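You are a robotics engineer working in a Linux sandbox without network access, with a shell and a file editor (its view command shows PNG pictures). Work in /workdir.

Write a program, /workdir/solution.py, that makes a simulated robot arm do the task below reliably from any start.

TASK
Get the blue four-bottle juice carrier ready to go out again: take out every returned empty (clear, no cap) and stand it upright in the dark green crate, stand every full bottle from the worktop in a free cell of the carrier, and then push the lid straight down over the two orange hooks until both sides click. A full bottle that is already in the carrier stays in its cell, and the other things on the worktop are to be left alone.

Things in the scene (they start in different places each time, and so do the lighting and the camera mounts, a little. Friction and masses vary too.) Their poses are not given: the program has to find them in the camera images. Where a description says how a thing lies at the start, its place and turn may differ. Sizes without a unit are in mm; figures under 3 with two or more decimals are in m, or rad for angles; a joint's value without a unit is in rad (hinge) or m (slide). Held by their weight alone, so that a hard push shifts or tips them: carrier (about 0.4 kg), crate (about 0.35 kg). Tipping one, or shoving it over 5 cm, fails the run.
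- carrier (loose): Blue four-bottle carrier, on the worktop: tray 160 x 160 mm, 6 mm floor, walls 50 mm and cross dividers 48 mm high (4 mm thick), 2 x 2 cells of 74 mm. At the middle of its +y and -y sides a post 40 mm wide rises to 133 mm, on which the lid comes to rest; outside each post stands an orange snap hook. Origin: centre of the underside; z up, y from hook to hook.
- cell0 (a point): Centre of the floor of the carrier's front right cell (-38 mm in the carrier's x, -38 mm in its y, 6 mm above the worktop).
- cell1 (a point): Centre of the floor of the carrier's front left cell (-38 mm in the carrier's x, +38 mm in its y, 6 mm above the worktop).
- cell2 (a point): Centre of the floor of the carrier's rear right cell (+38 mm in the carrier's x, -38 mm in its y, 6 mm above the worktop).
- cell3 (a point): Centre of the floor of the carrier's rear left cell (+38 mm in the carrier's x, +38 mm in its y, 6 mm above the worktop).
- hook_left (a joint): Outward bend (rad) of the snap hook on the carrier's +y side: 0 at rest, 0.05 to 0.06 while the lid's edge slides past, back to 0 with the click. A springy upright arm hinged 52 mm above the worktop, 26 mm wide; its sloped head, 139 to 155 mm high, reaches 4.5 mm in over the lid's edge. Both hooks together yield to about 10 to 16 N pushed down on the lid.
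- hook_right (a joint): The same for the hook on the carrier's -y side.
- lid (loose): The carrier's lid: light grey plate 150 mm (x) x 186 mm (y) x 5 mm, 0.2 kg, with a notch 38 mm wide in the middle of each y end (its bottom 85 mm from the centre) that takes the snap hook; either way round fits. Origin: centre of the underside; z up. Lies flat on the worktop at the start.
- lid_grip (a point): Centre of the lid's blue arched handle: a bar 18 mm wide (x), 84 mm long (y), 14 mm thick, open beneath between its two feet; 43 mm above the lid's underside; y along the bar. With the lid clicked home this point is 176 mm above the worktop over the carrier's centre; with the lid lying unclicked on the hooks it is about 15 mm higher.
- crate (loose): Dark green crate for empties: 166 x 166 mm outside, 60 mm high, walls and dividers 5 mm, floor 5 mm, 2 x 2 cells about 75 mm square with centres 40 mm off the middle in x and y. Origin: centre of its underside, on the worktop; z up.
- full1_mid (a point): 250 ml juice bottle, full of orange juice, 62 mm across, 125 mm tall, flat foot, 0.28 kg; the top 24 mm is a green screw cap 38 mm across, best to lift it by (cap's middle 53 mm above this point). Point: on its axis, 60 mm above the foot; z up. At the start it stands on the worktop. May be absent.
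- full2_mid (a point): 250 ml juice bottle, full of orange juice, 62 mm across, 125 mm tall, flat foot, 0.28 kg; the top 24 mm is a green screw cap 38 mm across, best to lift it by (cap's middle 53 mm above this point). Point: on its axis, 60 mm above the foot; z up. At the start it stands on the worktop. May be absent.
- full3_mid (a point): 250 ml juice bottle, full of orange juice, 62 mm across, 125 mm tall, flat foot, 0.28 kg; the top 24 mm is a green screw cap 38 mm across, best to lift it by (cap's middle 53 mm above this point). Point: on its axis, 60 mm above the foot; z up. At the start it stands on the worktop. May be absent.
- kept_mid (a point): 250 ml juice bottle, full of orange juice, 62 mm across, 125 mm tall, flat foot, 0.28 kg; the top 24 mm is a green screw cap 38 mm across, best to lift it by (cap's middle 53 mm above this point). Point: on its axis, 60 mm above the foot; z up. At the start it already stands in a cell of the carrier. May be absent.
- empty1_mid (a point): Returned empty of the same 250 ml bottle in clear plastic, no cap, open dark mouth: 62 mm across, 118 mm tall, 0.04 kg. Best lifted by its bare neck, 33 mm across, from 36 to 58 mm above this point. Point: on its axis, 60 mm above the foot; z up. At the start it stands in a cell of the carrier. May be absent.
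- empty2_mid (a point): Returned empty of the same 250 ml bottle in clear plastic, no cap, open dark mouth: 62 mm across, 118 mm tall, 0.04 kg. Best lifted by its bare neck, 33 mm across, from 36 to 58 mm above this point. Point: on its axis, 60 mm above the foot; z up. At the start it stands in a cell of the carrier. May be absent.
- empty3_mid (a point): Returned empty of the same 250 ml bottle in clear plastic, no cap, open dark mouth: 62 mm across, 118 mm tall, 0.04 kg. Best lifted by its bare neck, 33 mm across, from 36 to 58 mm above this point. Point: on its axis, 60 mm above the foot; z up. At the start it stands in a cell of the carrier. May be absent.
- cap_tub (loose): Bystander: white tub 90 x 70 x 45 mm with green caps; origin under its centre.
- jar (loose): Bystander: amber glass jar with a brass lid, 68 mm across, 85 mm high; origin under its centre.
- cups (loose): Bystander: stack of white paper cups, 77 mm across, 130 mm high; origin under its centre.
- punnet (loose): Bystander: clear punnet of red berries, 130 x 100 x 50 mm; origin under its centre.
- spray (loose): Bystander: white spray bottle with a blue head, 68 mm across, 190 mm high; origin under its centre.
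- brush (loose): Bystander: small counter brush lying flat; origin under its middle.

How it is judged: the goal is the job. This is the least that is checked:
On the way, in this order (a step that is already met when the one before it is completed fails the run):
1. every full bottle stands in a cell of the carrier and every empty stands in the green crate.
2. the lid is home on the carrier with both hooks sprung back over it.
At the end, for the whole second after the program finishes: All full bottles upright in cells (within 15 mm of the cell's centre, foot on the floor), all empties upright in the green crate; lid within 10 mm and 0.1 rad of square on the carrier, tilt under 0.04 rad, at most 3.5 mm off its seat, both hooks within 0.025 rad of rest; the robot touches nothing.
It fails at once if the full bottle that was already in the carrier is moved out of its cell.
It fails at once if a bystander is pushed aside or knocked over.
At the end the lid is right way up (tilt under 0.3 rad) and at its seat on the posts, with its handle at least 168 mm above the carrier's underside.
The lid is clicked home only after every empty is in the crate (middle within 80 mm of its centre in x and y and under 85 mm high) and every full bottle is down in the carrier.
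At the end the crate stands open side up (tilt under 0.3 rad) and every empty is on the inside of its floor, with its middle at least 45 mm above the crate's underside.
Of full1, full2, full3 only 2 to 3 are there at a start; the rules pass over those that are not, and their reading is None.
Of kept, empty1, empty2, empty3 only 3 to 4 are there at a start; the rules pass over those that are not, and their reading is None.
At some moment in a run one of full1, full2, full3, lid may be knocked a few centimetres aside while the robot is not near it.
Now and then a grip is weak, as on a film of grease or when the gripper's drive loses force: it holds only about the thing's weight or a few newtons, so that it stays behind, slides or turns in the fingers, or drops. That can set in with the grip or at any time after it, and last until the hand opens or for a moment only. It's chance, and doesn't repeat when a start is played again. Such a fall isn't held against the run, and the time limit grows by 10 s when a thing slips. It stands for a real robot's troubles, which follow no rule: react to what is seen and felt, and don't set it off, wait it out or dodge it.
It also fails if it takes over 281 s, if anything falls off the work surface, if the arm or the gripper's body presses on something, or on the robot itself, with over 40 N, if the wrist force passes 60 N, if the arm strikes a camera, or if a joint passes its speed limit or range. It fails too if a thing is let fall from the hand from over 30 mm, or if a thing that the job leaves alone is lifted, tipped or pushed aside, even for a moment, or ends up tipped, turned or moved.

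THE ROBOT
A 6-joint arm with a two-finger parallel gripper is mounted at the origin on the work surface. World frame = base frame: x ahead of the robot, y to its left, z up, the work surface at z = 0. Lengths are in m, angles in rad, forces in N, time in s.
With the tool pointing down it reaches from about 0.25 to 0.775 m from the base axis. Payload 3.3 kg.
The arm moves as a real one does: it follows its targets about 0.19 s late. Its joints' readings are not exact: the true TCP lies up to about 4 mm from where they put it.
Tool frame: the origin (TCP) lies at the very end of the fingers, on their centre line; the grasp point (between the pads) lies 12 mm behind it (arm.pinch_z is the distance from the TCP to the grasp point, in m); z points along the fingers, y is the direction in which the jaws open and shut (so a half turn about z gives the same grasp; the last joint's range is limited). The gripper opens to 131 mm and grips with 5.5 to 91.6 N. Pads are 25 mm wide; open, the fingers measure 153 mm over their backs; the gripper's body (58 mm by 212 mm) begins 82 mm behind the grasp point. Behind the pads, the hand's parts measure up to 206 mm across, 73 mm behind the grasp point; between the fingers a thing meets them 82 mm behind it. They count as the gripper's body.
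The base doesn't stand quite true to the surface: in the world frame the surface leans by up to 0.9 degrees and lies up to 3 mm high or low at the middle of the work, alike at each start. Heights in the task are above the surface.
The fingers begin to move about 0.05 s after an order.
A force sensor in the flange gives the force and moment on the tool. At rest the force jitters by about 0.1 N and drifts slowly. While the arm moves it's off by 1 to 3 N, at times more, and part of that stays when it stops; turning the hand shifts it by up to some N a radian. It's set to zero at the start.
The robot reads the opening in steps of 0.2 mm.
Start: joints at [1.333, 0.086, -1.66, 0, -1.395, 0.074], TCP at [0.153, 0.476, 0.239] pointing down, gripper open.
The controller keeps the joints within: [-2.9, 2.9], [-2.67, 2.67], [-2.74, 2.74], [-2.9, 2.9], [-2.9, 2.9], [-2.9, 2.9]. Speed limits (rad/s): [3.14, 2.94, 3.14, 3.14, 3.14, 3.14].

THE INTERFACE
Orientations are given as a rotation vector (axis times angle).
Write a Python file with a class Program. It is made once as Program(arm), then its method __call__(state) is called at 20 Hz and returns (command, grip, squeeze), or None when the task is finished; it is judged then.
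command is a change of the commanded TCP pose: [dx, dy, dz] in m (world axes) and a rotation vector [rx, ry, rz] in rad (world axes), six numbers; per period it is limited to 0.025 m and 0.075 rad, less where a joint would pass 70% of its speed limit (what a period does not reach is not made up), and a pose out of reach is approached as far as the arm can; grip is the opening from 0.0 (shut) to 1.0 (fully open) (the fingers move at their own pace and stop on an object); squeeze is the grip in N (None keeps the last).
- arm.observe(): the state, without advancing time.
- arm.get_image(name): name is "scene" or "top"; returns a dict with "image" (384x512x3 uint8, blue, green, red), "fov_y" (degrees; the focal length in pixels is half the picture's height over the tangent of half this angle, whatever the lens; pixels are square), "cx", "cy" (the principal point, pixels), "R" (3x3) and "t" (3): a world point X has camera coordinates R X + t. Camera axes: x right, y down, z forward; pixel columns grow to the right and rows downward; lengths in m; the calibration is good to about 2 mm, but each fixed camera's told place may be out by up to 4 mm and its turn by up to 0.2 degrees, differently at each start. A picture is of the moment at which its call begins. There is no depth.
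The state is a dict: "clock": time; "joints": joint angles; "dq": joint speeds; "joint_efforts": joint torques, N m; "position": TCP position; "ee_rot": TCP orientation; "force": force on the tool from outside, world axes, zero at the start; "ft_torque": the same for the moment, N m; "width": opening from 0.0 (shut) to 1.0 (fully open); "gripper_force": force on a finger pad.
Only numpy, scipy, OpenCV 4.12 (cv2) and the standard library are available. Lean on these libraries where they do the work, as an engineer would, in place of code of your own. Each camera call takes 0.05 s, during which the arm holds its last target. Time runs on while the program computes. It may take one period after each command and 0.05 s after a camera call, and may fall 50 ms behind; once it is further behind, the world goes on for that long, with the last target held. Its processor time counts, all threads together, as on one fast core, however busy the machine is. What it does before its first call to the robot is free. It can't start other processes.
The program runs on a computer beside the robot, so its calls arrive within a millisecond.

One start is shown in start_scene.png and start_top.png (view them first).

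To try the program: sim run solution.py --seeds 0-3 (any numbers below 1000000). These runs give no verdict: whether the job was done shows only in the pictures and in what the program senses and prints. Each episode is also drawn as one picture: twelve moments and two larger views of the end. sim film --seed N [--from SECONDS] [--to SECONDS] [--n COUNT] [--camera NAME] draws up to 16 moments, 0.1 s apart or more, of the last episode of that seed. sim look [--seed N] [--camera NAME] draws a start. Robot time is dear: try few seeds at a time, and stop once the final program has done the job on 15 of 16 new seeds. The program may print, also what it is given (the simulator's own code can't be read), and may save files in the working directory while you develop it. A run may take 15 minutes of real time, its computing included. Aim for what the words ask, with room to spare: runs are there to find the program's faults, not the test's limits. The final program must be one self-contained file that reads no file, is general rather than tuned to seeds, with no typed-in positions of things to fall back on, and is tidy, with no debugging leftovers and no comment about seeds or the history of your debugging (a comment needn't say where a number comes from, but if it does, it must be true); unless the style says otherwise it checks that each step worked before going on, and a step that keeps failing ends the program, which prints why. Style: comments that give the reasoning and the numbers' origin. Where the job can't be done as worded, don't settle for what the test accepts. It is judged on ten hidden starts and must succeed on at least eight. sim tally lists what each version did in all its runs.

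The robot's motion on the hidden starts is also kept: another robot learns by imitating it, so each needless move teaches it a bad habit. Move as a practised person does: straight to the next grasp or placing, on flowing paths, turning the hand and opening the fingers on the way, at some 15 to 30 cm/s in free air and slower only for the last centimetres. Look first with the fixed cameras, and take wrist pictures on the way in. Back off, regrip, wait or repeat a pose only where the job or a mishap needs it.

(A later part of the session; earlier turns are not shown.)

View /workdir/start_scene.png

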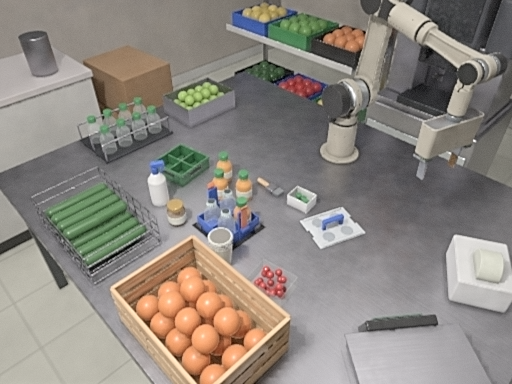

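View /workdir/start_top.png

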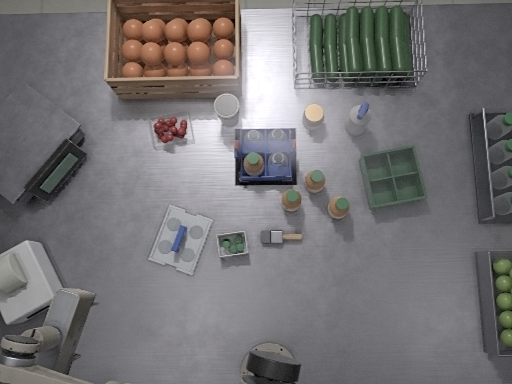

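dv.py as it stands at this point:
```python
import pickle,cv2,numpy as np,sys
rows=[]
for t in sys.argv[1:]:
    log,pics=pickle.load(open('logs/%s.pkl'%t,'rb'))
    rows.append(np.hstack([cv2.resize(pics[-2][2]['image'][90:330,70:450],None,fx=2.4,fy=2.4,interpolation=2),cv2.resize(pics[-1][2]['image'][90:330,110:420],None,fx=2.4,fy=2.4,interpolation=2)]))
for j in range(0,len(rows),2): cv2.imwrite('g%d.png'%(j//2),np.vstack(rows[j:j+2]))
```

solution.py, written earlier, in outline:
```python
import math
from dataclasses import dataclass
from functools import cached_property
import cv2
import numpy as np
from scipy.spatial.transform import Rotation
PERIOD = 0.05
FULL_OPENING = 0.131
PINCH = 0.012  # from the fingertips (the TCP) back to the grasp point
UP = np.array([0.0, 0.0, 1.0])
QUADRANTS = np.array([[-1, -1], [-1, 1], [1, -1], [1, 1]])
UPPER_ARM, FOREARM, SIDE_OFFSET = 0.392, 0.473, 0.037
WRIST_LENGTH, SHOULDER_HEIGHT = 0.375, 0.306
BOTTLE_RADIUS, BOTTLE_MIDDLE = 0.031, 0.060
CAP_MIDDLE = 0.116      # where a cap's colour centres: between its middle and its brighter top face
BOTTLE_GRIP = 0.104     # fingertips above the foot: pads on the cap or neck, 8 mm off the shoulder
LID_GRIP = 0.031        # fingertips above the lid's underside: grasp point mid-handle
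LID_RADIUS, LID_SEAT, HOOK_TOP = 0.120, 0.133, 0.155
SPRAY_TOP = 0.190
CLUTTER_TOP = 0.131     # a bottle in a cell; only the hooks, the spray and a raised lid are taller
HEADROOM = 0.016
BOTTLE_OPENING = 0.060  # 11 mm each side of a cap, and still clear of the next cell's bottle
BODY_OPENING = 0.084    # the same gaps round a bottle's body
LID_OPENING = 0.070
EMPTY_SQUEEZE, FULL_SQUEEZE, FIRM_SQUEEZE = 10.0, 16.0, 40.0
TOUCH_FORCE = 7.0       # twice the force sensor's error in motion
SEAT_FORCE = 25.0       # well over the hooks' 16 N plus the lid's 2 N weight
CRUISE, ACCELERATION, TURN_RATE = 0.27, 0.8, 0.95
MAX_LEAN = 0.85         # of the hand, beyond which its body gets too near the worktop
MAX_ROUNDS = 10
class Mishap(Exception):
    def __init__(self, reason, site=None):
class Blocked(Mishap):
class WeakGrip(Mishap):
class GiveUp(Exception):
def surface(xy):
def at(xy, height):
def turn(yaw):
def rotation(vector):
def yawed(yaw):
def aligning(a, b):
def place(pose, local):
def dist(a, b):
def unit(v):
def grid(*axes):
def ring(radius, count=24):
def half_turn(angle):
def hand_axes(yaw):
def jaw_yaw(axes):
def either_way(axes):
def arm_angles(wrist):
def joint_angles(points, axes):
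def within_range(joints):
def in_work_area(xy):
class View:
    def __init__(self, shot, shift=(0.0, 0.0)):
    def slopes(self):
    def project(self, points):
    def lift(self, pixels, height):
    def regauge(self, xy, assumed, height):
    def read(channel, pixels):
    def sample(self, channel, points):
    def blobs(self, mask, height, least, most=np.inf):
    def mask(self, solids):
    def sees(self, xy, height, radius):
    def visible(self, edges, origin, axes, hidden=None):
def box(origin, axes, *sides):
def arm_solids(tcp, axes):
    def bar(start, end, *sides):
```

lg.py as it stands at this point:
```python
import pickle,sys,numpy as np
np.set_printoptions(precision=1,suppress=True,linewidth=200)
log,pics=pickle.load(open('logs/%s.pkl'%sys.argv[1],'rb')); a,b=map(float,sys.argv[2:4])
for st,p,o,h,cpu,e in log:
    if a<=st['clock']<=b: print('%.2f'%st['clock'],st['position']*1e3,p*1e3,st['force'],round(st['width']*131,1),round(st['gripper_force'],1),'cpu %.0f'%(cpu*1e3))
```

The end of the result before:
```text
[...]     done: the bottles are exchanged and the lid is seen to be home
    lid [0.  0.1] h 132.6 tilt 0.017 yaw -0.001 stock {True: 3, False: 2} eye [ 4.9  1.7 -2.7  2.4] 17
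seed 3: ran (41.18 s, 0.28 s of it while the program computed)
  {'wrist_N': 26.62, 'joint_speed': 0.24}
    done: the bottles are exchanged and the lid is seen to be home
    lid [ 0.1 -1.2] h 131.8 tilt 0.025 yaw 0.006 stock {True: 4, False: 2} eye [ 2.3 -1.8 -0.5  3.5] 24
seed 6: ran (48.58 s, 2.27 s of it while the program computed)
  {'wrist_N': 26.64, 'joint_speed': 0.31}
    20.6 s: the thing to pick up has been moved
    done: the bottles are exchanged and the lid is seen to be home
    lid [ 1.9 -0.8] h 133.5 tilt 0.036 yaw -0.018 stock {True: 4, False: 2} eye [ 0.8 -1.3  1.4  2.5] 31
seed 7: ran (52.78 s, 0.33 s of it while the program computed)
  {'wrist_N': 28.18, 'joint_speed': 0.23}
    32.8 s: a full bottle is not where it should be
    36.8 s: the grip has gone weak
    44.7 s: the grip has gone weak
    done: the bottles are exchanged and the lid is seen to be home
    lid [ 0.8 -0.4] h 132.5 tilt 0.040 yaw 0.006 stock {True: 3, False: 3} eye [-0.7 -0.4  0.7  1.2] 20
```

```bash
cd /workdir && python dv.py s0 s3 s6 s7; cat logs/s7.txt; python lg.py s7 30 38 | awk 'NR%2==0'
```

View /workdir/g0.png

View /workdir/g1.png

```text
seed 7: ran (52.78 s, 0.33 s of it while the program computed)
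  peaks (forces smoothed over 0.04 s; joint_speed as a share of its limit): {'wrist_N': 28.18, 'joint_speed': 0.23}
  printed:
    32.8 s: a full bottle is not where it should be
    36.8 s: the grip has gone weak
    44.7 s: the grip has gone weak
    done: the bottles are exchanged and the lid is seen to be home
    lid [ 0.8 -0.4] h 132.5 tilt 0.040 yaw 0.006 stock {True: 3, False: 3} eye [-0.7 -0.4  0.7  1.2] 20
seed 7 drawn, picture: /workdir/pics/film_45_7.png
1 run
30.07 [ 527.9 -151.2  279.8] [ 527.9 -217.1  277.7] [ 0.3  2.  -0.3] 32.7 10.0 cpu 1
30.18 [ 528.6 -178.1  279.9] [ 528.4 -244.1  277.7] [ 0.  -0.5 -0.3] 32.7 10.0 cpu 0
30.27 [ 529.3 -205.1  279.9] [ 529.  -271.1  277.7] [0.4 0.3 0.8] 32.7 10.0 cpu 0
30.38 [ 530.  -232.1  280. ] [ 529.6 -298.   277.7] [-0.1 -0.4 -2.3] 32.7 10.0 cpu 1
30.48 [ 530.7 -259.   280.1] [ 530.1 -325.   277.7] [-0.1  0.3  0.7] 32.7 10.0 cpu 0
30.57 [ 531.4 -286.   280.2] [ 530.7 -352.   277.7] [ 2.5 -0.4  0.5] 32.7 10.0 cpu 0
30.68 [ 532.2 -313.   280.3] [ 531.3 -379.   277.7] [ 1.   1.2 -0.7] 32.7 10.0 cpu 0
30.77 [ 532.9 -340.   280.5] [ 531.8 -405.9  275.6] [-1.2 -0.5 -0.3] 32.7 10.0 cpu 0
30.88 [ 533.7 -367.1  280.3] [ 532.3 -430.5  268.5] [ 0.4 -0.6  0.7] 32.7 10.0 cpu 1
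30.98 [ 534.6 -393.9  278.3] [ 532.7 -447.9  255.3] [ 0.1 -0.4 -1.5] 32.7 10.0 cpu 1
31.07 [ 535.5 -418.4  272. ] [ 532.9 -456.   236.2] [ 1.8 -1.7 -0.4] 32.7 10.0 cpu 0
31.18 [ 534.  -435.8  259.7] [ 532.9 -456.7  212.1] [ 0.1 -1.6  1.8] 32.7 10.0 cpu 0
31.27 [ 535.2 -448.   242.8] [ 532.9 -456.7  188.9] [-0.5 -0.3  0.7] 32.7 10.0 cpu 0
31.38 [ 535.7 -453.2  222.4] [ 532.9 -456.7  172.8] [-0.5 -0.   0.9] 32.7 10.0 cpu 1
31.48 [ 535.1 -454.2  200.9] [ 532.9 -456.7  163.3] [ 0.2  0.2 -1.3] 32.7 10.0 cpu 0
31.57 [ 534.8 -454.3  183.7] [ 532.9 -456.7  156.2] [-0.4 -0.2 -0.9] 32.7 10.0 cpu 0
31.68 [ 534.6 -454.9  171.3] [ 532.9 -456.7  149.2] [-1.2 -0.4 -1. ] 32.7 10.0 cpu 0
31.77 [ 534.2 -455.7  161.8] [ 532.9 -456.7  142.2] [-0.3 -0.8 -0.4] 32.7 10.0 cpu 0
31.88 [ 533.8 -456.2  153.5] [ 532.9 -456.7  135.2] [ 0.7 -0.  -1.1] 32.7 10.0 cpu 0
31.98 [ 533.5 -456.5  145.7] [ 532.9 -456.7  128.2] [-0.5  0.3 -0.7] 32.7 10.0 cpu 0
32.08 [ 533.2 -456.5  138.2] [ 532.9 -456.7  121.2] [-0.1  0.5  0.7] 32.7 10.0 cpu 0
32.17 [ 533.1 -456.6  130.9] [ 532.9 -456.7  114.2] [-0.9  0.8 -0.6] 32.7 10.0 cpu 0
32.27 [ 533.  -456.6  123.8] [ 532.9 -456.7  109.1] [-0.3  0.1 -1.1] 32.7 10.0 cpu 0
32.38 [ 532.9 -456.5  116.9] [ 532.9 -456.7  107.6] [-0.2 -0.6  0.1] 32.7 10.0 cpu 0
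32.48 [ 532.7 -456.4  111.7] [ 532.9 -456.7  107.5] [-0.2  1.  -0.2] 32.7 10.0 cpu 0
32.58 [ 532.7 -456.4  109.2] [ 532.9 -456.7  107.5] [-0.9  0.1 -0.4] 32.7 10.0 cpu 1
32.67 [ 533.  -456.5  108.6] [ 532.9 -456.7  107.5] [0.1 0.1 0.4] 32.7 10.0 cpu 33
32.83 [ 533.1 -456.6  108.5] [ 532.9 -456.7  107.8] [ 0.1 -0.1  0.5] 55.4 0.0 cpu 42
32.92 [ 533.1 -456.6  108.4] [ 532.9 -456.7  110.9] [-0.1 -0.1  0.4] 59.5 0.0 cpu 0
33.02 [ 533.1 -456.6  108.4] [ 532.9 -456.7  120.8] [ 0.1 -0.1  0.5] 59.9 0.0 cpu 0
33.12 [ 532.6 -456.2  108.5] [ 531.  -456.7  138.6] [-0.  -0.6 -0. ] 60.0 0.0 cpu 0
33.23 [ 530.4 -454.7  114.1] [ 522.1 -456.7  161.2] [-0.6  0.4 -2.3] 60.0 0.0 cpu 0
33.33 [ 528.9 -455.5  131.2] [ 504.7 -456.7  181.2] [ 2.  -0.2 -2.3] 60.0 0.0 cpu 0
33.42 [ 522.7 -456.8  154.3] [ 482.  -456.7  195.6] [ 1.9 -1.  -2.1] 60.0 0.0 cpu 0
33.52 [ 510.3 -458.9  177.4] [ 460.2 -456.7  206.4] [ 1.8 -0.8  0.1] 60.0 0.0 cpu 0
33.62 [ 490.6 -459.1  193.9] [ 444.4 -456.7  214.3] [-1.1 -0.5  0.5] 60.0 0.0 cpu 0
33.73 [ 470.  -458.9  206.1] [ 435.8 -456.6  218.6] [-0.6 -0.9 -0.2] 60.0 0.0 cpu 0
33.83 [ 453.5 -458.8  215.4] [ 433.2 -456.6  219.9] [-1.   0.2  2.1] 60.0 0.0 cpu 0
33.92 [ 442.7 -458.4  220.2] [ 433.  -456.6  220. ] [-0.5  0.7 -0.6] 60.0 0.0 cpu 0
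34.02 [ 437.2 -457.6  221. ] [ 433.  -456.6  220. ] [-0.9  0.1 -0. ] 60.0 0.0 cpu 0
34.12 [ 435.  -457.   220.2] [ 433.  -456.6  220. ] [-0.2 -0.1  0.9] 60.0 0.0 cpu 0
34.33 [ 433.8 -456.5  219.8] [ 433.7 -455.7  219.8] [ 0.1 -0.3  0.3] 60.0 0.0 cpu 0
34.42 [ 433.6 -456.3  220.1] [ 437.2 -450.8  219. ] [ 0.1 -0.1  0.1] 60.0 0.0 cpu 0
34.52 [ 433.1 -455.9  220. ] [ 445.3 -439.6  217. ] [-0.2 -1.5  0.3] 60.0 0.0 cpu 1
34.62 [ 434.8 -451.5  219.2] [ 457.8 -422.1  214. ] [-1.2 -1.   0. ] 60.0 0.0 cpu 0
34.73 [ 442.  -440.9  217.4] [ 473.  -401.   210.3] [-1.   0.2  0.1] 60.0 0.0 cpu 0
34.83 [ 454.3 -425.3  214.8] [ 492.4 -373.8  205.6] [-1.4 -2.2 -1.7] 60.0 0.0 cpu 0
34.98 [ 476.4 -394.8  209.8] [ 511.8 -346.7  200.9] [0.9 0.  1.8] 60.0 0.0 cpu 0
35.08 [ 490.9 -374.6  206.4] [ 527.4 -325.   197.1] [-0.8  0.1  0.3] 60.0 0.0 cpu 1
35.17 [ 506.4 -353.1  203.4] [ 550.9 -292.5  191.5] [-0.7 -1.8  0.3] 60.0 0.0 cpu 26
35.33 [ 530.1 -320.6  200.8] [ 566.5 -270.8  187.7] [-1.5 -0.2  0.9] 60.0 0.0 cpu 1
35.42 [ 544.1 -298.7  195.9] [ 589.7 -238.3  180.8] [-0.7 -1.9  0.1] 60.0 0.0 cpu 26
35.58 [ 566.5 -265.5  188.5] [ 604.3 -218.   171.6] [-1.5  1.  -0. ] 60.0 0.0 cpu 0
35.67 [ 581.9 -244.7  183.7] [ 617.7 -199.4  152.7] [-1.   1.3 -0.2] 60.0 0.0 cpu 1
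35.83 [ 603.5 -215.5  168.9] [ 622.4 -192.7  131.3] [-0.5  2.1 -1.2] 60.0 0.0 cpu 0
35.92 [ 613.8 -202.9  154.9] [ 622.7 -192.4  119.5] [-0.   1.   0.5] 60.0 0.0 cpu 0
36.02 [ 621.1 -196.8  140.3] [ 622.7 -192.4  110.5] [-0.1  0.5 -1.1] 60.0 0.0 cpu 1
36.12 [ 622.2 -194.1  125.9] [ 622.7 -192.4  104.5] [-0.9 -0.7  1.5] 60.0 0.0 cpu 0
36.23 [ 622.  -193.3  115.1] [ 622.7 -192.4  102.8] [-1.2 -0.9  0.3] 60.0 0.0 cpu 0
36.33 [ 622.2 -193.   108.4] [ 622.7 -192.4  102.8] [-0.4 -0.5 -0. ] 60.0 0.0 cpu 0
36.42 [ 622.4 -192.8  105.4] [ 622.7 -192.4  102.8] [-0.4 -0.  -0.3] 60.0 0.0 cpu 0
36.58 [ 622.9 -192.5  104.3] [ 622.7 -192.4  102.8] [-0.1 -0.4  0.9] 45.6 0.8 cpu 0
36.67 [ 623.  -192.4  104. ] [ 622.7 -192.4  103.1] [-0.9 -0.1  2.7] 37.5 15.9 cpu 5
36.77 [ 623.  -192.3  104. ] [ 622.7 -192.4  106.1] [-0.8 -0.2  3.1] 37.5 15.9 cpu 0
36.88 [ 622.9 -192.2  103.9] [ 622.7 -192.4  102.8] [-0.5 -0.1 -0.1] 37.7 6.8 cpu 0
36.98 [ 622.9 -192.2  103.9] [ 622.7 -192.4  102.8] [-0.5 -0.1  0.2] 48.8 0.0 cpu 0
37.08 [ 622.9 -192.2  103.9] [ 622.7 -192.4  102.8] [-0.6 -0.3  0.3] 51.5 0.0 cpu 0
37.17 [ 622.9 -192.2  103.6] [ 622.7 -192.4  102.8] [-0.2 -0.2  0.1] 51.9 0.0 cpu 0
37.27 [ 622.8 -192.2  103.4] [ 622.7 -192.4  102.8] [-0.  -0.3 -0. ] 51.9 0.0 cpu 0
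37.38 [ 622.8 -192.2  103.3] [ 622.7 -192.4  102.8] [-0.2 -0.2  0.1] 51.9 0.0 cpu 14
37.52 [ 622.7 -192.2  103.3] [ 622.7 -192.4  103.1] [-0.1 -0.1  2.2] 37.3 16.0 cpu 0
37.62 [ 622.7 -192.2  103.3] [ 622.7 -192.4  106.1] [ 0.2 -0.   2.2] 37.3 16.0 cpu 0
37.73 [ 622.7 -192.2  103.3] [ 622.7 -192.4  116.1] [ 0.2 -0.1  2.1] 37.3 16.0 cpu 0
37.83 [ 622.3 -192.   103.4] [ 622.7 -192.4  134. ] [ 1.4 -0.6 -3.1] 37.3 16.0 cpu 0
37.92 [ 619.  -191.2  109.1] [ 622.7 -192.4  158.6] [-0.9  0.5 -3.6] 37.3 16.0 cpu 0
```

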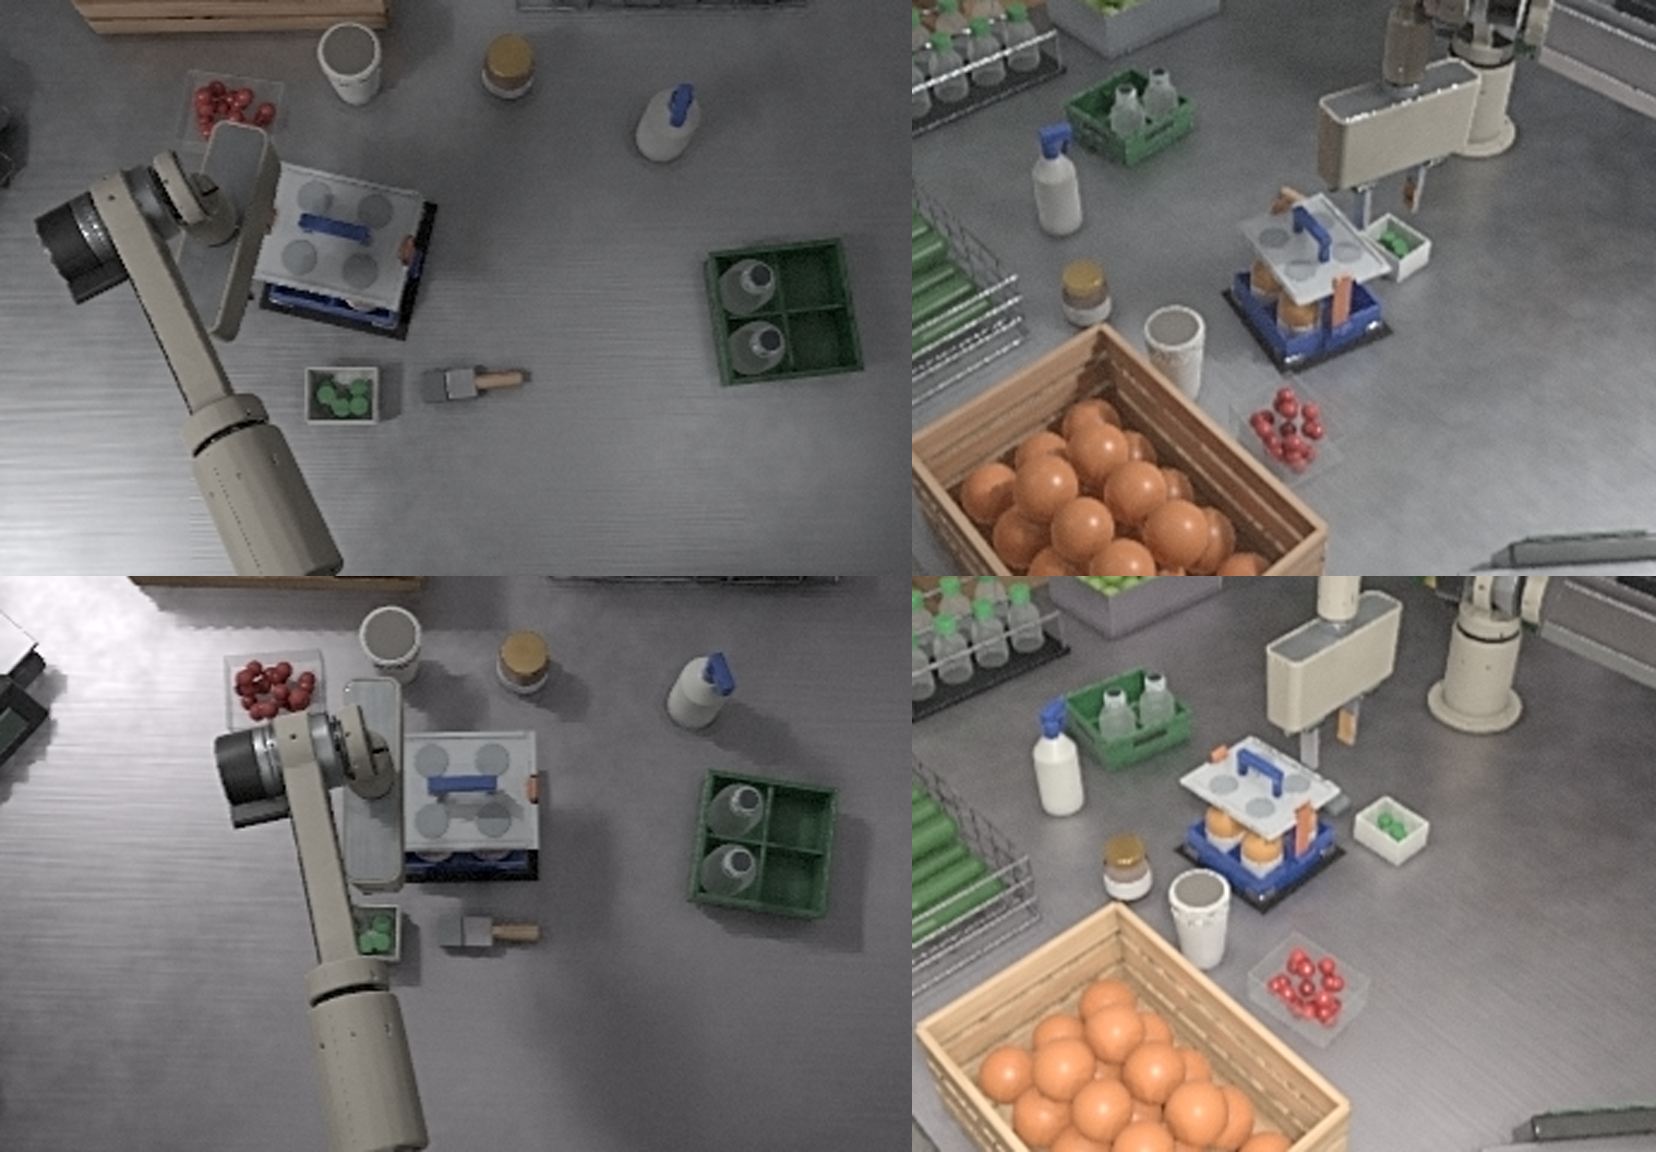

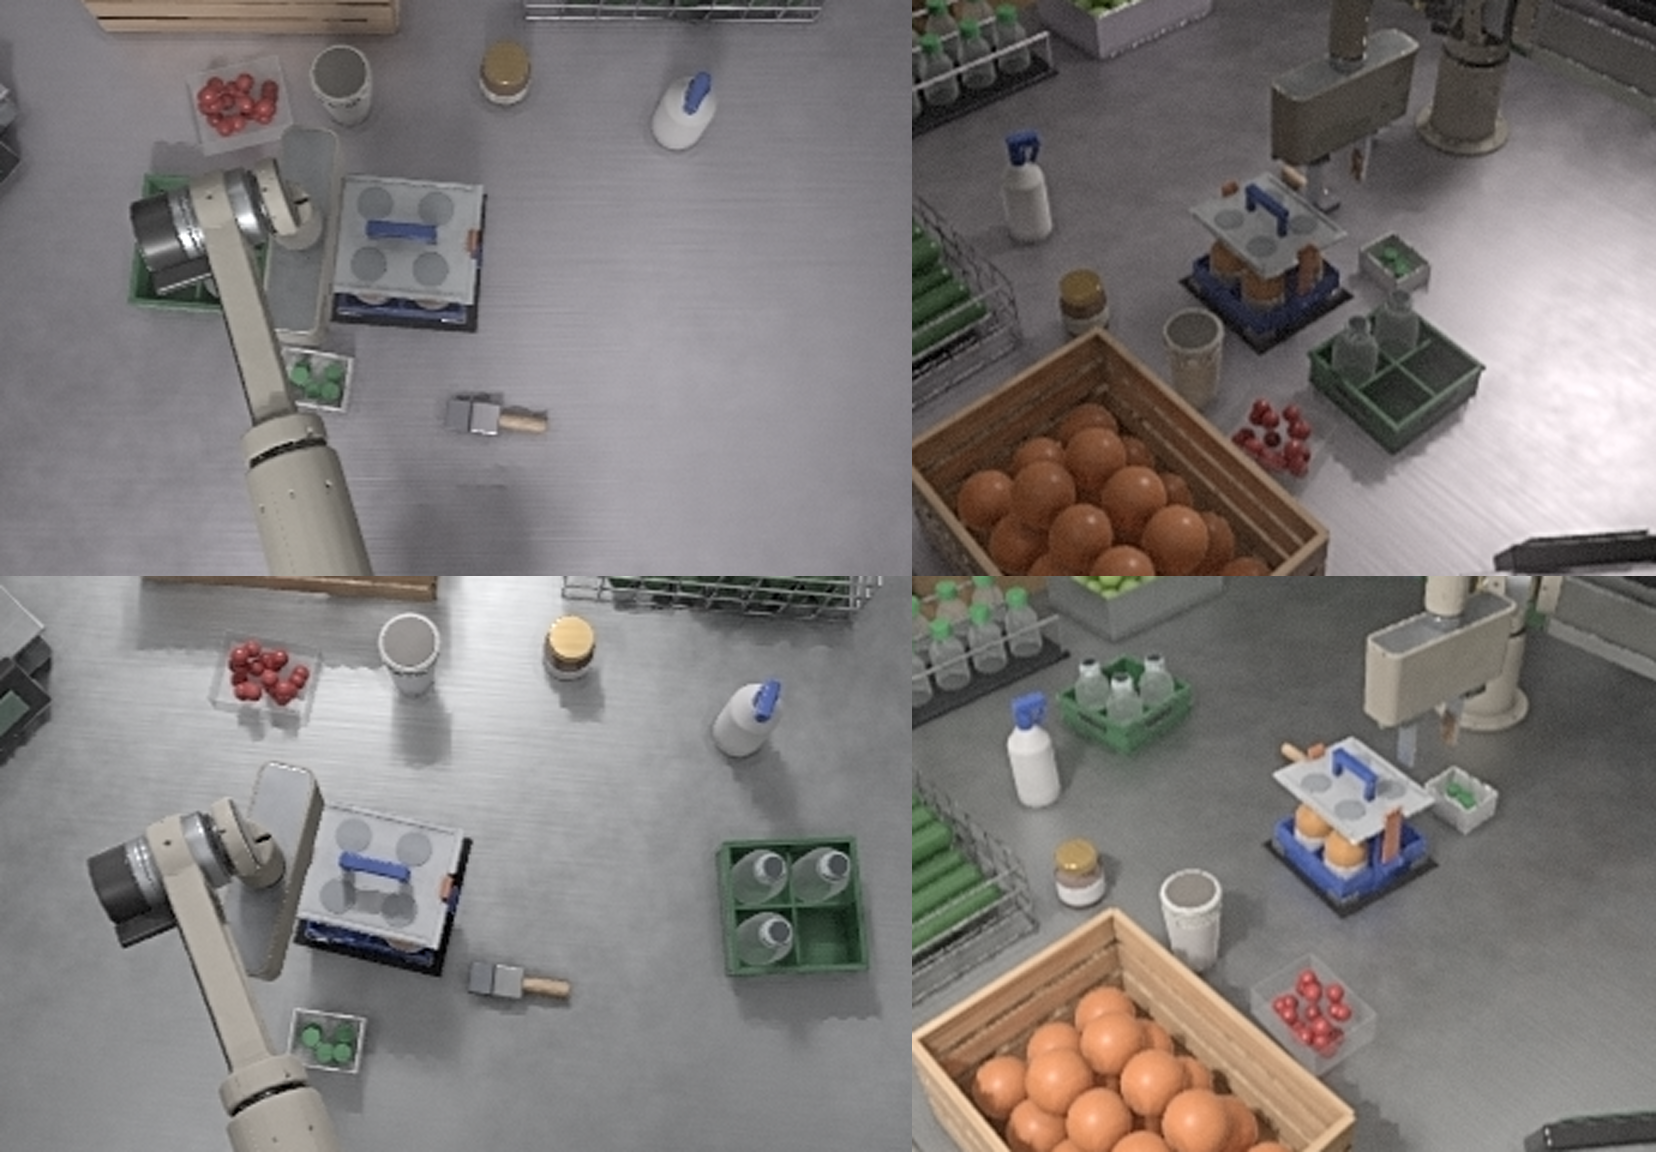

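```bash
cd /workdir && cat > pv.py <<'E'
from solution import *
import pickle,sys
log,pics=pickle.load(open('logs/%s.pkl'%sys.argv[1],'rb')); a,b=map(float,sys.argv[2:4])
ims=[]
for p in pics:
    if a<=p[1]['clock']<=b:
        v=View(p[2]); h=v.mask(arm_solids(p[1]['position'],rotation(p[1]['ee_rot']))); im=p[2]['image'].copy()
        if len(sys.argv)<5: im[cv2.Canny(h,1,2)>0]=(0,0,255)
        im=cv2.resize(im[50:350,60:460],None,fx=2,fy=2,interpolation=2)
        cv2.putText(im,'%.1f'%p[1]['clock'],(5,25),0,.8,(0,255,255),2); ims.append(im)
if len(ims)>6: ims=[ims[int(i)] for i in np.linspace(0,len(ims)-1,6)]
if len(ims)%2: ims.append(ims[0]*0)
cv2.imwrite('g.png',np.vstack([np.hstack(ims[i:i+2]) for i in range(0,len(ims),2)]))
E
python pv.py s7 32 34.3
```

View /workdir/g.png

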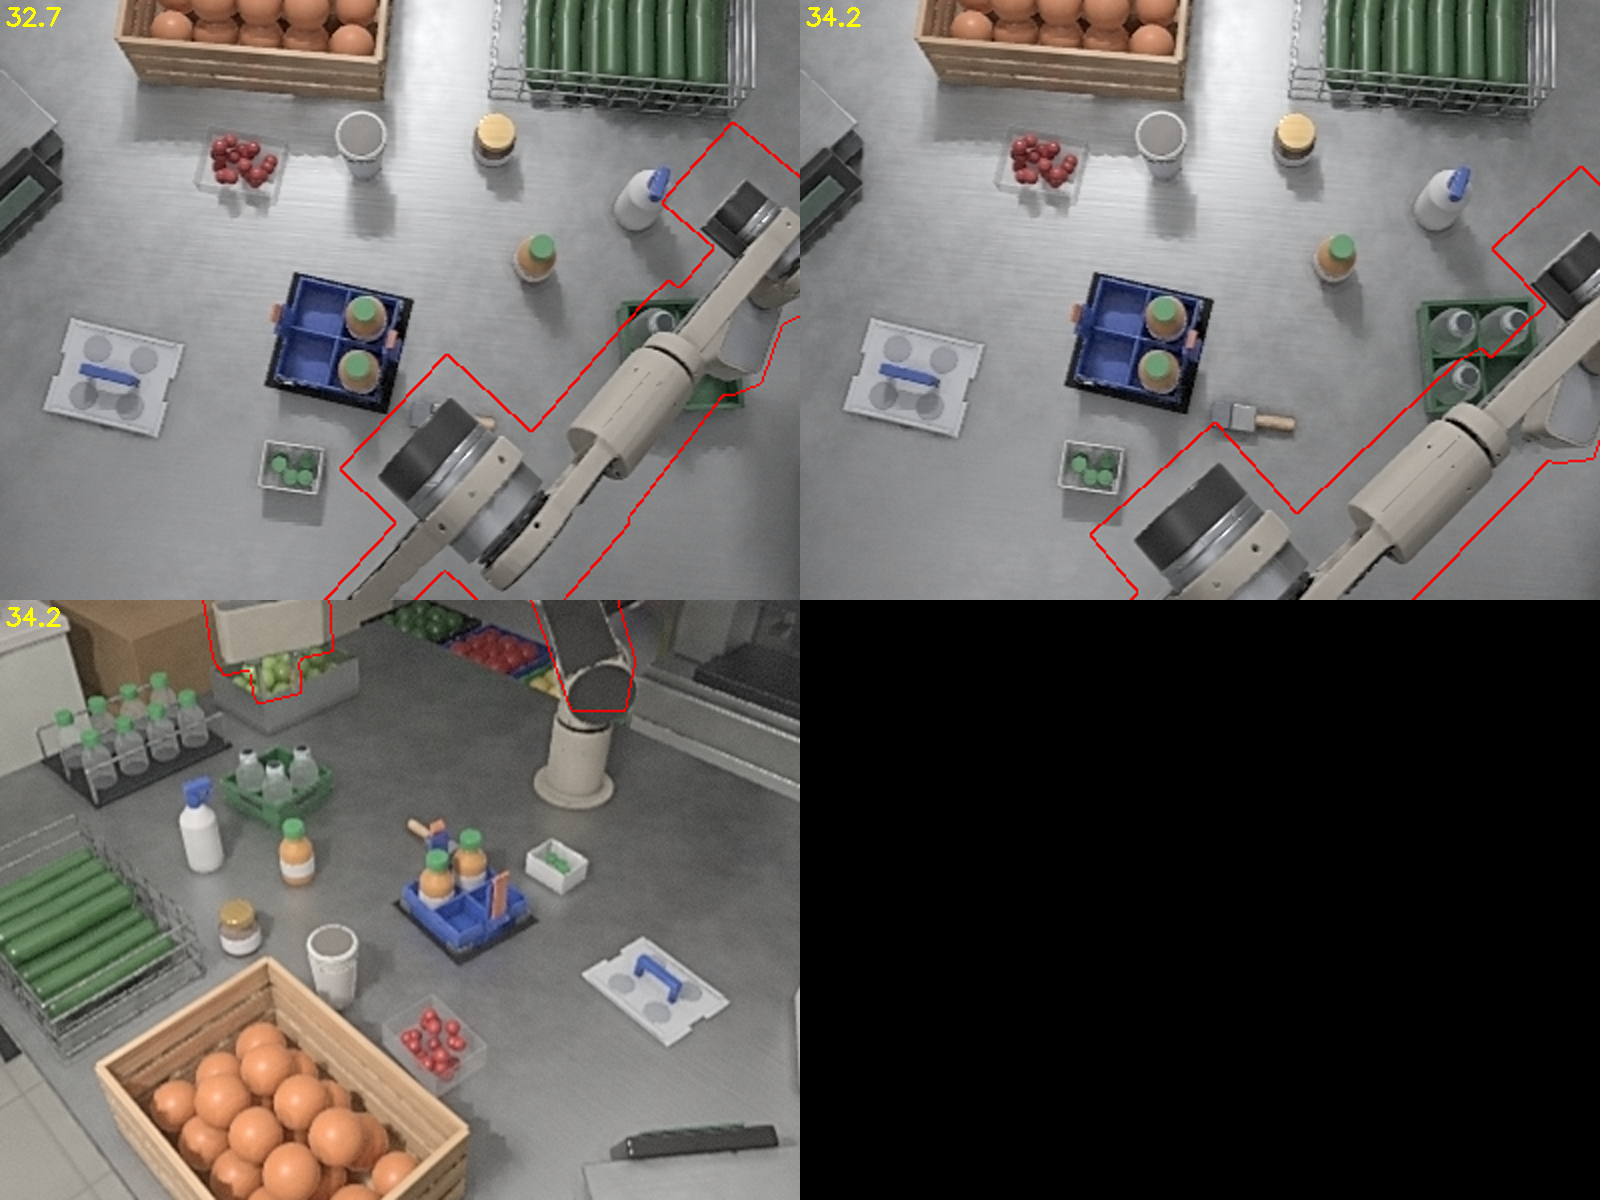

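```bash
cd /workdir && cat > t17.py <<'E'
from solution import *
import pickle,sys
np.set_printoptions(precision=3,suppress=True,linewidth=200)
def V(p,shift=(0,0)):
    v=View(p[2],shift); v.hidden=v.mask(arm_solids(p[1]['position'],rotation(p[1]['ee_rot']))); return v
log,pics=pickle.load(open('logs/s7.pkl','rb'))
for p in pics:
    if p[0]=='top': print('%.1f'%p[1]['clock'],np.array(find_caps(V(p))).ravel())
E
python t17.py
```

```text
0.0 [ 0.542 -0.261  0.45  -0.202  0.622 -0.193]
0.6 [ 0.542 -0.261  0.45  -0.202  0.622 -0.193]
0.9 [ 0.542 -0.261  0.45  -0.202  0.622 -0.193]
1.2 [ 0.542 -0.261  0.45  -0.202  0.622 -0.193]
1.4 [ 0.542 -0.261  0.45  -0.202  0.622 -0.193]
1.7 [ 0.542 -0.261  0.45  -0.202  0.622 -0.193]
2.0 [ 0.542 -0.261  0.45  -0.202  0.622 -0.193]
2.3 [ 0.542 -0.261  0.45  -0.202  0.622 -0.193]
3.1 [ 0.45  -0.202  0.542 -0.261  0.622 -0.193]
7.7 [ 0.622 -0.193]
9.5 []
13.6 [ 0.622 -0.193  0.45  -0.202]
15.5 [ 0.622 -0.193  0.45  -0.202]
20.1 [ 0.45  -0.202  0.622 -0.193  0.432  0.078]
20.8 [ 0.45  -0.202  0.622 -0.193  0.432  0.078]
21.1 [0.432 0.078]
22.1 [0.432 0.078]
25.9 [ 0.622 -0.193]
27.7 [ 0.622 -0.193  0.432  0.078  0.508  0.066]
32.7 [ 0.622 -0.193  0.418  0.066  0.502  0.064]
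34.2 [ 0.622 -0.193  0.418  0.066  0.502  0.064]
34.9 [ 0.622 -0.193  0.418  0.066  0.502  0.064]
35.2 [ 0.622 -0.193  0.418  0.066  0.502  0.064]
35.4 [ 0.622 -0.193  0.418  0.066  0.502  0.064]
36.5 [0.418 0.066 0.502 0.064]
37.4 [0.418 0.066 0.502 0.064]
41.2 [0.417 0.066 0.502 0.063]
44.3 [0.417 0.066 0.502 0.064 0.516 0.139]
45.3 [0.418 0.066 0.502 0.064 0.516 0.139]
47.5 [0.418 0.066 0.502 0.064]
47.8 []
49.5 []
51.0 []
51.4 []
```

```bash
cd /workdir && python lg.py s7 26 30; python - <<'E'
import pickle,cv2,numpy as np
log,pics=pickle.load(open('logs/s7.pkl','rb'))
ims=[cv2.resize(p[2]['image'][160:280,170:290],None,fx=5,fy=5,interpolation=2) for p in pics if p[0]=='top' and (p[1]['clock']<.2 or 20<p[1]['clock']<20.5 or 27<p[1]['clock']<33)]
cv2.imwrite('g.png',np.vstack([np.hstack(ims[:2]),np.hstack(ims[2:4])]))
E
```

View /workdir/g.png

```text
26.02 [509.6  65.5 112.1] [509.2  65.3 111.3] [-0.1  0.1 -0.2] 51.9 0.0 cpu 16
26.07 [509.8  65.6 112.1] [509.2  65.3 112.2] [-0.4  0.1  0. ] 57.1 0.0 cpu 0
26.12 [509.8  65.6 112.1] [509.2  65.3 114.4] [-0.5 -0.3 -0.1] 58.9 0.0 cpu 0
26.18 [509.8  65.5 112.1] [509.2  65.3 118.3] [-0.4 -0.   0.1] 59.7 0.0 cpu 0
26.23 [509.8  65.6 112.1] [509.2  65.3 124.3] [-0.5  0.   0.2] 59.9 0.0 cpu 0
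26.27 [509.8  65.6 112.1] [509.2  65.3 132.3] [-0.3  0.1 -0. ] 60.0 0.0 cpu 2
26.32 [508.8  65.3 112.3] [509.2  65.3 142.2] [-0.1  0.9 -0.7] 60.0 0.0 cpu 0
26.38 [506.8  65.  114.2] [509.3  65.7 153.6] [-0.7  0.4 -1. ] 60.0 0.0 cpu 1
26.43 [506.   64.8 119. ] [509.6  67.5 165.1] [-0.7  0.4 -1.9] 60.0 0.0 cpu 0
26.48 [506.5  64.9 126.7] [510.1  71.  175.3] [ 0.5  1.  -1.8] 60.0 0.0 cpu 0
26.52 [507.5  65.4 136.3] [510.9  76.2 183.4] [ 1.6 -1.1 -2.1] 60.0 0.0 cpu 0
26.57 [508.4  66.4 146.6] [512.   83.1 189.1] [ 1.7 -0.1 -1.1] 60.0 0.0 cpu 0
26.62 [509.3  68.3 157. ] [513.3  91.7 192.5] [ 0.9 -2.1  1.7] 60.0 0.0 cpu 0
26.68 [510.2  71.4 166.6] [514.8 101.2 193.6] [ 0.2 -2.3  1.3] 60.0 0.0 cpu 1
26.73 [511.3  76.  174.9] [516.2 110.8 192.7] [-0.3 -1.6  0.6] 60.0 0.0 cpu 0
26.77 [512.5  82.  181.6] [517.6 119.6 189.5] [-0.4 -0.5  0.1] 60.0 0.0 cpu 0
26.82 [513.9  89.3 187.2] [518.7 126.6 184.1] [-0.5  0.3  0.3] 60.0 0.0 cpu 0
26.88 [515.5  97.7 191. ] [519.5 132.1 176.3] [ 0.3 -0.8  3. ] 60.0 0.0 cpu 0
26.93 [517.1 106.3 191.9] [520.  135.7 166.5] [ 1.7 -0.9  1.5] 60.0 0.0 cpu 0
26.98 [517.4 114.2 189.9] [520.3 137.6 156. ] [-0.4 -0.9  0.2] 60.0 0.0 cpu 0
27.02 [517.2 121.  185. ] [520.4 138.2 146.2] [-0.7 -0.4  0.1] 60.0 0.0 cpu 0
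27.07 [519.  127.1 178.8] [520.4 138.2 138. ] [-0.1 -0.2  1.7] 60.0 0.0 cpu 0
27.12 [521.1 131.9 171.3] [520.4 138.2 131.6] [ 1.7 -0.9  2.1] 60.0 0.0 cpu 0
27.18 [521.7 135.  162.5] [520.4 138.2 126.4] [-0.3 -0.9  0.3] 60.0 0.0 cpu 0
27.23 [521.4 136.7 153.6] [520.4 138.2 121.8] [ 2.1 -0.2 -0.8] 60.0 0.0 cpu 1
27.27 [521.  137.7 145.3] [520.4 138.2 117.5] [ 0.2  0.  -1.4] 60.0 0.0 cpu 0
27.32 [520.7 138.2 138.1] [520.4 138.2 114.1] [-0.9  0.3  0.1] 60.0 0.0 cpu 0
27.38 [520.6 138.3 131.8] [520.4 138.2 111.8] [ 0.3 -0.2 -1.5] 60.0 0.0 cpu 0
27.43 [520.6 138.4 126.5] [520.4 138.2 110.7] [-0.9  0.  -0.7] 60.0 0.0 cpu 1
27.48 [520.6 138.4 122.1] [520.4 138.2 110.4] [-0.4  0.3 -0.1] 60.0 0.0 cpu 0
27.52 [520.5 138.4 118.4] [520.4 138.2 110.3] [-0.5  0.9 -0.8] 60.0 0.0 cpu 0
27.57 [520.5 138.3 115.7] [520.4 138.2 110.3] [-0.5 -0.6 -0.3] 60.0 0.0 cpu 0
27.62 [520.5 138.3 113.9] [520.4 138.2 110.3] [ 0.  -0.7  0.3] 60.0 0.0 cpu 0
27.68 [520.5 138.4 112.8] [520.4 138.2 110.3] [ 0.1 -1.  -0.2] 60.0 0.0 cpu 0
27.73 [520.7 138.4 112.2] [520.4 138.2 110.3] [-0.1 -0.4  0.2] 60.0 0.0 cpu 24
27.82 [520.9 138.5 111.8] [520.4 138.2 110.3] [ 0.2 -0.8  0.8] 45.6 0.0 cpu 0
27.88 [520.9 138.5 111.6] [520.4 138.2 110.3] [-0.3 -0.8  1.1] 34.7 0.1 cpu 0
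27.93 [520.9 138.5 111.5] [520.4 138.2 110.3] [-0.3 -0.9  2.4] 32.7 10.0 cpu 0
27.98 [520.9 138.5 111.5] [520.4 138.2 110.6] [-0.2 -0.7  3.3] 32.7 10.0 cpu 8
28.02 [520.9 138.5 111.5] [520.4 138.2 111.5] [-0.3 -0.7  3.4] 32.7 10.0 cpu 0
28.07 [520.9 138.5 111.5] [520.4 138.2 113.7] [-0.4 -0.8  3.7] 32.7 10.0 cpu 0
28.12 [520.9 138.5 111.5] [520.4 138.2 117.6] [-0.4 -0.9  3.8] 32.7 10.0 cpu 0
28.18 [520.9 138.5 111.5] [520.4 138.2 123.6] [-0.4 -0.6  3.9] 32.7 10.0 cpu 0
28.23 [520.9 138.5 111.5] [520.4 138.2 131.6] [-0.5 -0.7  3.7] 32.7 10.0 cpu 0
28.27 [520.1 138.2 111.5] [520.4 138.2 141.6] [1.7 1.  0.8] 32.7 10.0 cpu 0
28.32 [518.1 137.5 113.2] [520.4 138.2 153.3] [ 0.3  0.2 -2. ] 32.7 10.0 cpu 0
28.38 [517.1 137.2 117.7] [520.4 138.2 166.1] [-0.   0.3 -3.1] 32.7 10.0 cpu 0
28.43 [517.4 137.3 125.3] [520.4 138.2 179.5] [-1.1 -0.2 -2. ] 32.7 10.0 cpu 0
28.48 [518.3 137.6 135.1] [520.4 138.2 193. ] [-0.4 -1.2 -1.5] 32.7 10.0 cpu 0
28.52 [519.1 137.9 146.1] [520.4 138.2 206.5] [-0.6  0.9 -1.4] 32.7 10.0 cpu 0
28.57 [519.5 138.  157.9] [520.4 138.2 219.4] [-1.   1.1 -0.8] 32.7 10.0 cpu 0
28.62 [519.8 138.1 170.4] [520.4 138.1 231.6] [-1.2  1.3 -2.1] 32.7 10.0 cpu 0
28.68 [520.1 138.2 183.2] [520.5 136.2 242.4] [-1.5  0.8 -3.7] 32.7 10.0 cpu 0
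28.73 [520.3 138.3 196.1] [520.6 132.  251.8] [-0.5  0.6 -2.2] 32.7 10.0 cpu 0
28.77 [520.6 138.4 208.8] [520.7 125.4 259.7] [-0.   0.2 -1.1] 32.7 10.0 cpu 0
28.82 [520.6 138.4 220.8] [520.9 116.5 266.2] [ 1.4  1.1 -0.8] 32.7 10.0 cpu 0
28.88 [520.6 137.5 232. ] [521.1 105.6 271.2] [-1.5  1.8  0.2] 32.7 10.0 cpu 0
28.93 [520.7 134.4 241.9] [521.4  93.1 274.6] [0.5 0.1 0.8] 32.7 10.0 cpu 0
28.98 [520.9 129.2 250.5] [521.7  79.8 276.7] [-1.4 -0.5  0.6] 32.7 10.0 cpu 1
29.02 [521.1 121.7 257.8] [521.9  66.4 277.6] [ 0.5  1.2 -0.2] 32.7 10.0 cpu 0
29.07 [521.4 112.2 263.6] [522.2  52.9 277.7] [0.8 1.3 0.7] 32.7 10.0 cpu 0
29.12 [521.7 101.3 268.1] [522.5  39.4 277.7] [-0.1  1.3  1.2] 32.7 10.0 cpu 0
29.18 [522.   89.4 271.3] [522.8  25.9 277.7] [0.4 1.  0.7] 32.7 10.0 cpu 0
29.23 [522.6  76.8 273.7] [523.1  12.4 277.7] [-1.5  1.4 -0.9] 32.7 10.0 cpu 0
29.27 [523.5  63.9 275.7] [523.4  -1.1 277.7] [-0.3  1.  -0.3] 32.7 10.0 cpu 0
29.32 [524.5  50.8 277.2] [523.6 -14.6 277.7] [-0.   0.7  1. ] 32.7 10.0 cpu 0
29.38 [525.3  37.5 278.2] [523.9 -28.1 277.7] [ 1.3 -0.2  0.8] 32.7 10.0 cpu 0
29.43 [525.8  24.1 278.8] [524.2 -41.6 277.7] [1.5 1.9 0.5] 32.7 10.0 cpu 0
29.48 [526.1  10.6 278.9] [524.5 -55.1 277.7] [0.6 1.5 1.1] 32.7 10.0 cpu 0
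29.52 [526.1  -2.9 278.9] [524.8 -68.6 277.7] [ 1.5  0.7 -0.1] 32.7 10.0 cpu 0
29.57 [525.7 -16.5 278.9] [525.  -82.1 277.7] [-0.2 -1.1 -1. ] 32.7 10.0 cpu 1
29.62 [525.2 -30.  279. ] [525.3 -95.6 277.7] [-1.4 -1.9  0.5] 32.7 10.0 cpu 0
29.68 [525.  -43.4 279.2] [ 525.6 -109.1  277.7] [-1.7  0.3 -1. ] 32.7 10.0 cpu 0
29.73 [525.3 -56.9 279.5] [ 525.9 -122.6  277.7] [ 0.3 -0.7 -0.6] 32.7 10.0 cpu 1
29.77 [525.7 -70.4 279.7] [ 526.2 -136.1  277.7] [0.2 0.6 0.2] 32.7 10.0 cpu 0
29.82 [526.1 -83.8 279.7] [ 526.5 -149.6  277.7] [ 0.1  0.5 -1. ] 32.7 10.0 cpu 0
29.88 [526.5 -97.3 279.7] [ 526.7 -163.1  277.7] [-0.8 -0.7 -1.6] 32.7 10.0 cpu 0
29.93 [ 526.8 -110.8  279.7] [ 527.  -176.6  277.7] [-0.6 -0.  -0.6] 32.7 10.0 cpu 0
29.98 [ 527.2 -124.2  279.7] [ 527.3 -190.1  277.7] [ 0.4 -0.1  0.4] 32.7 10.0 cpu 0
```

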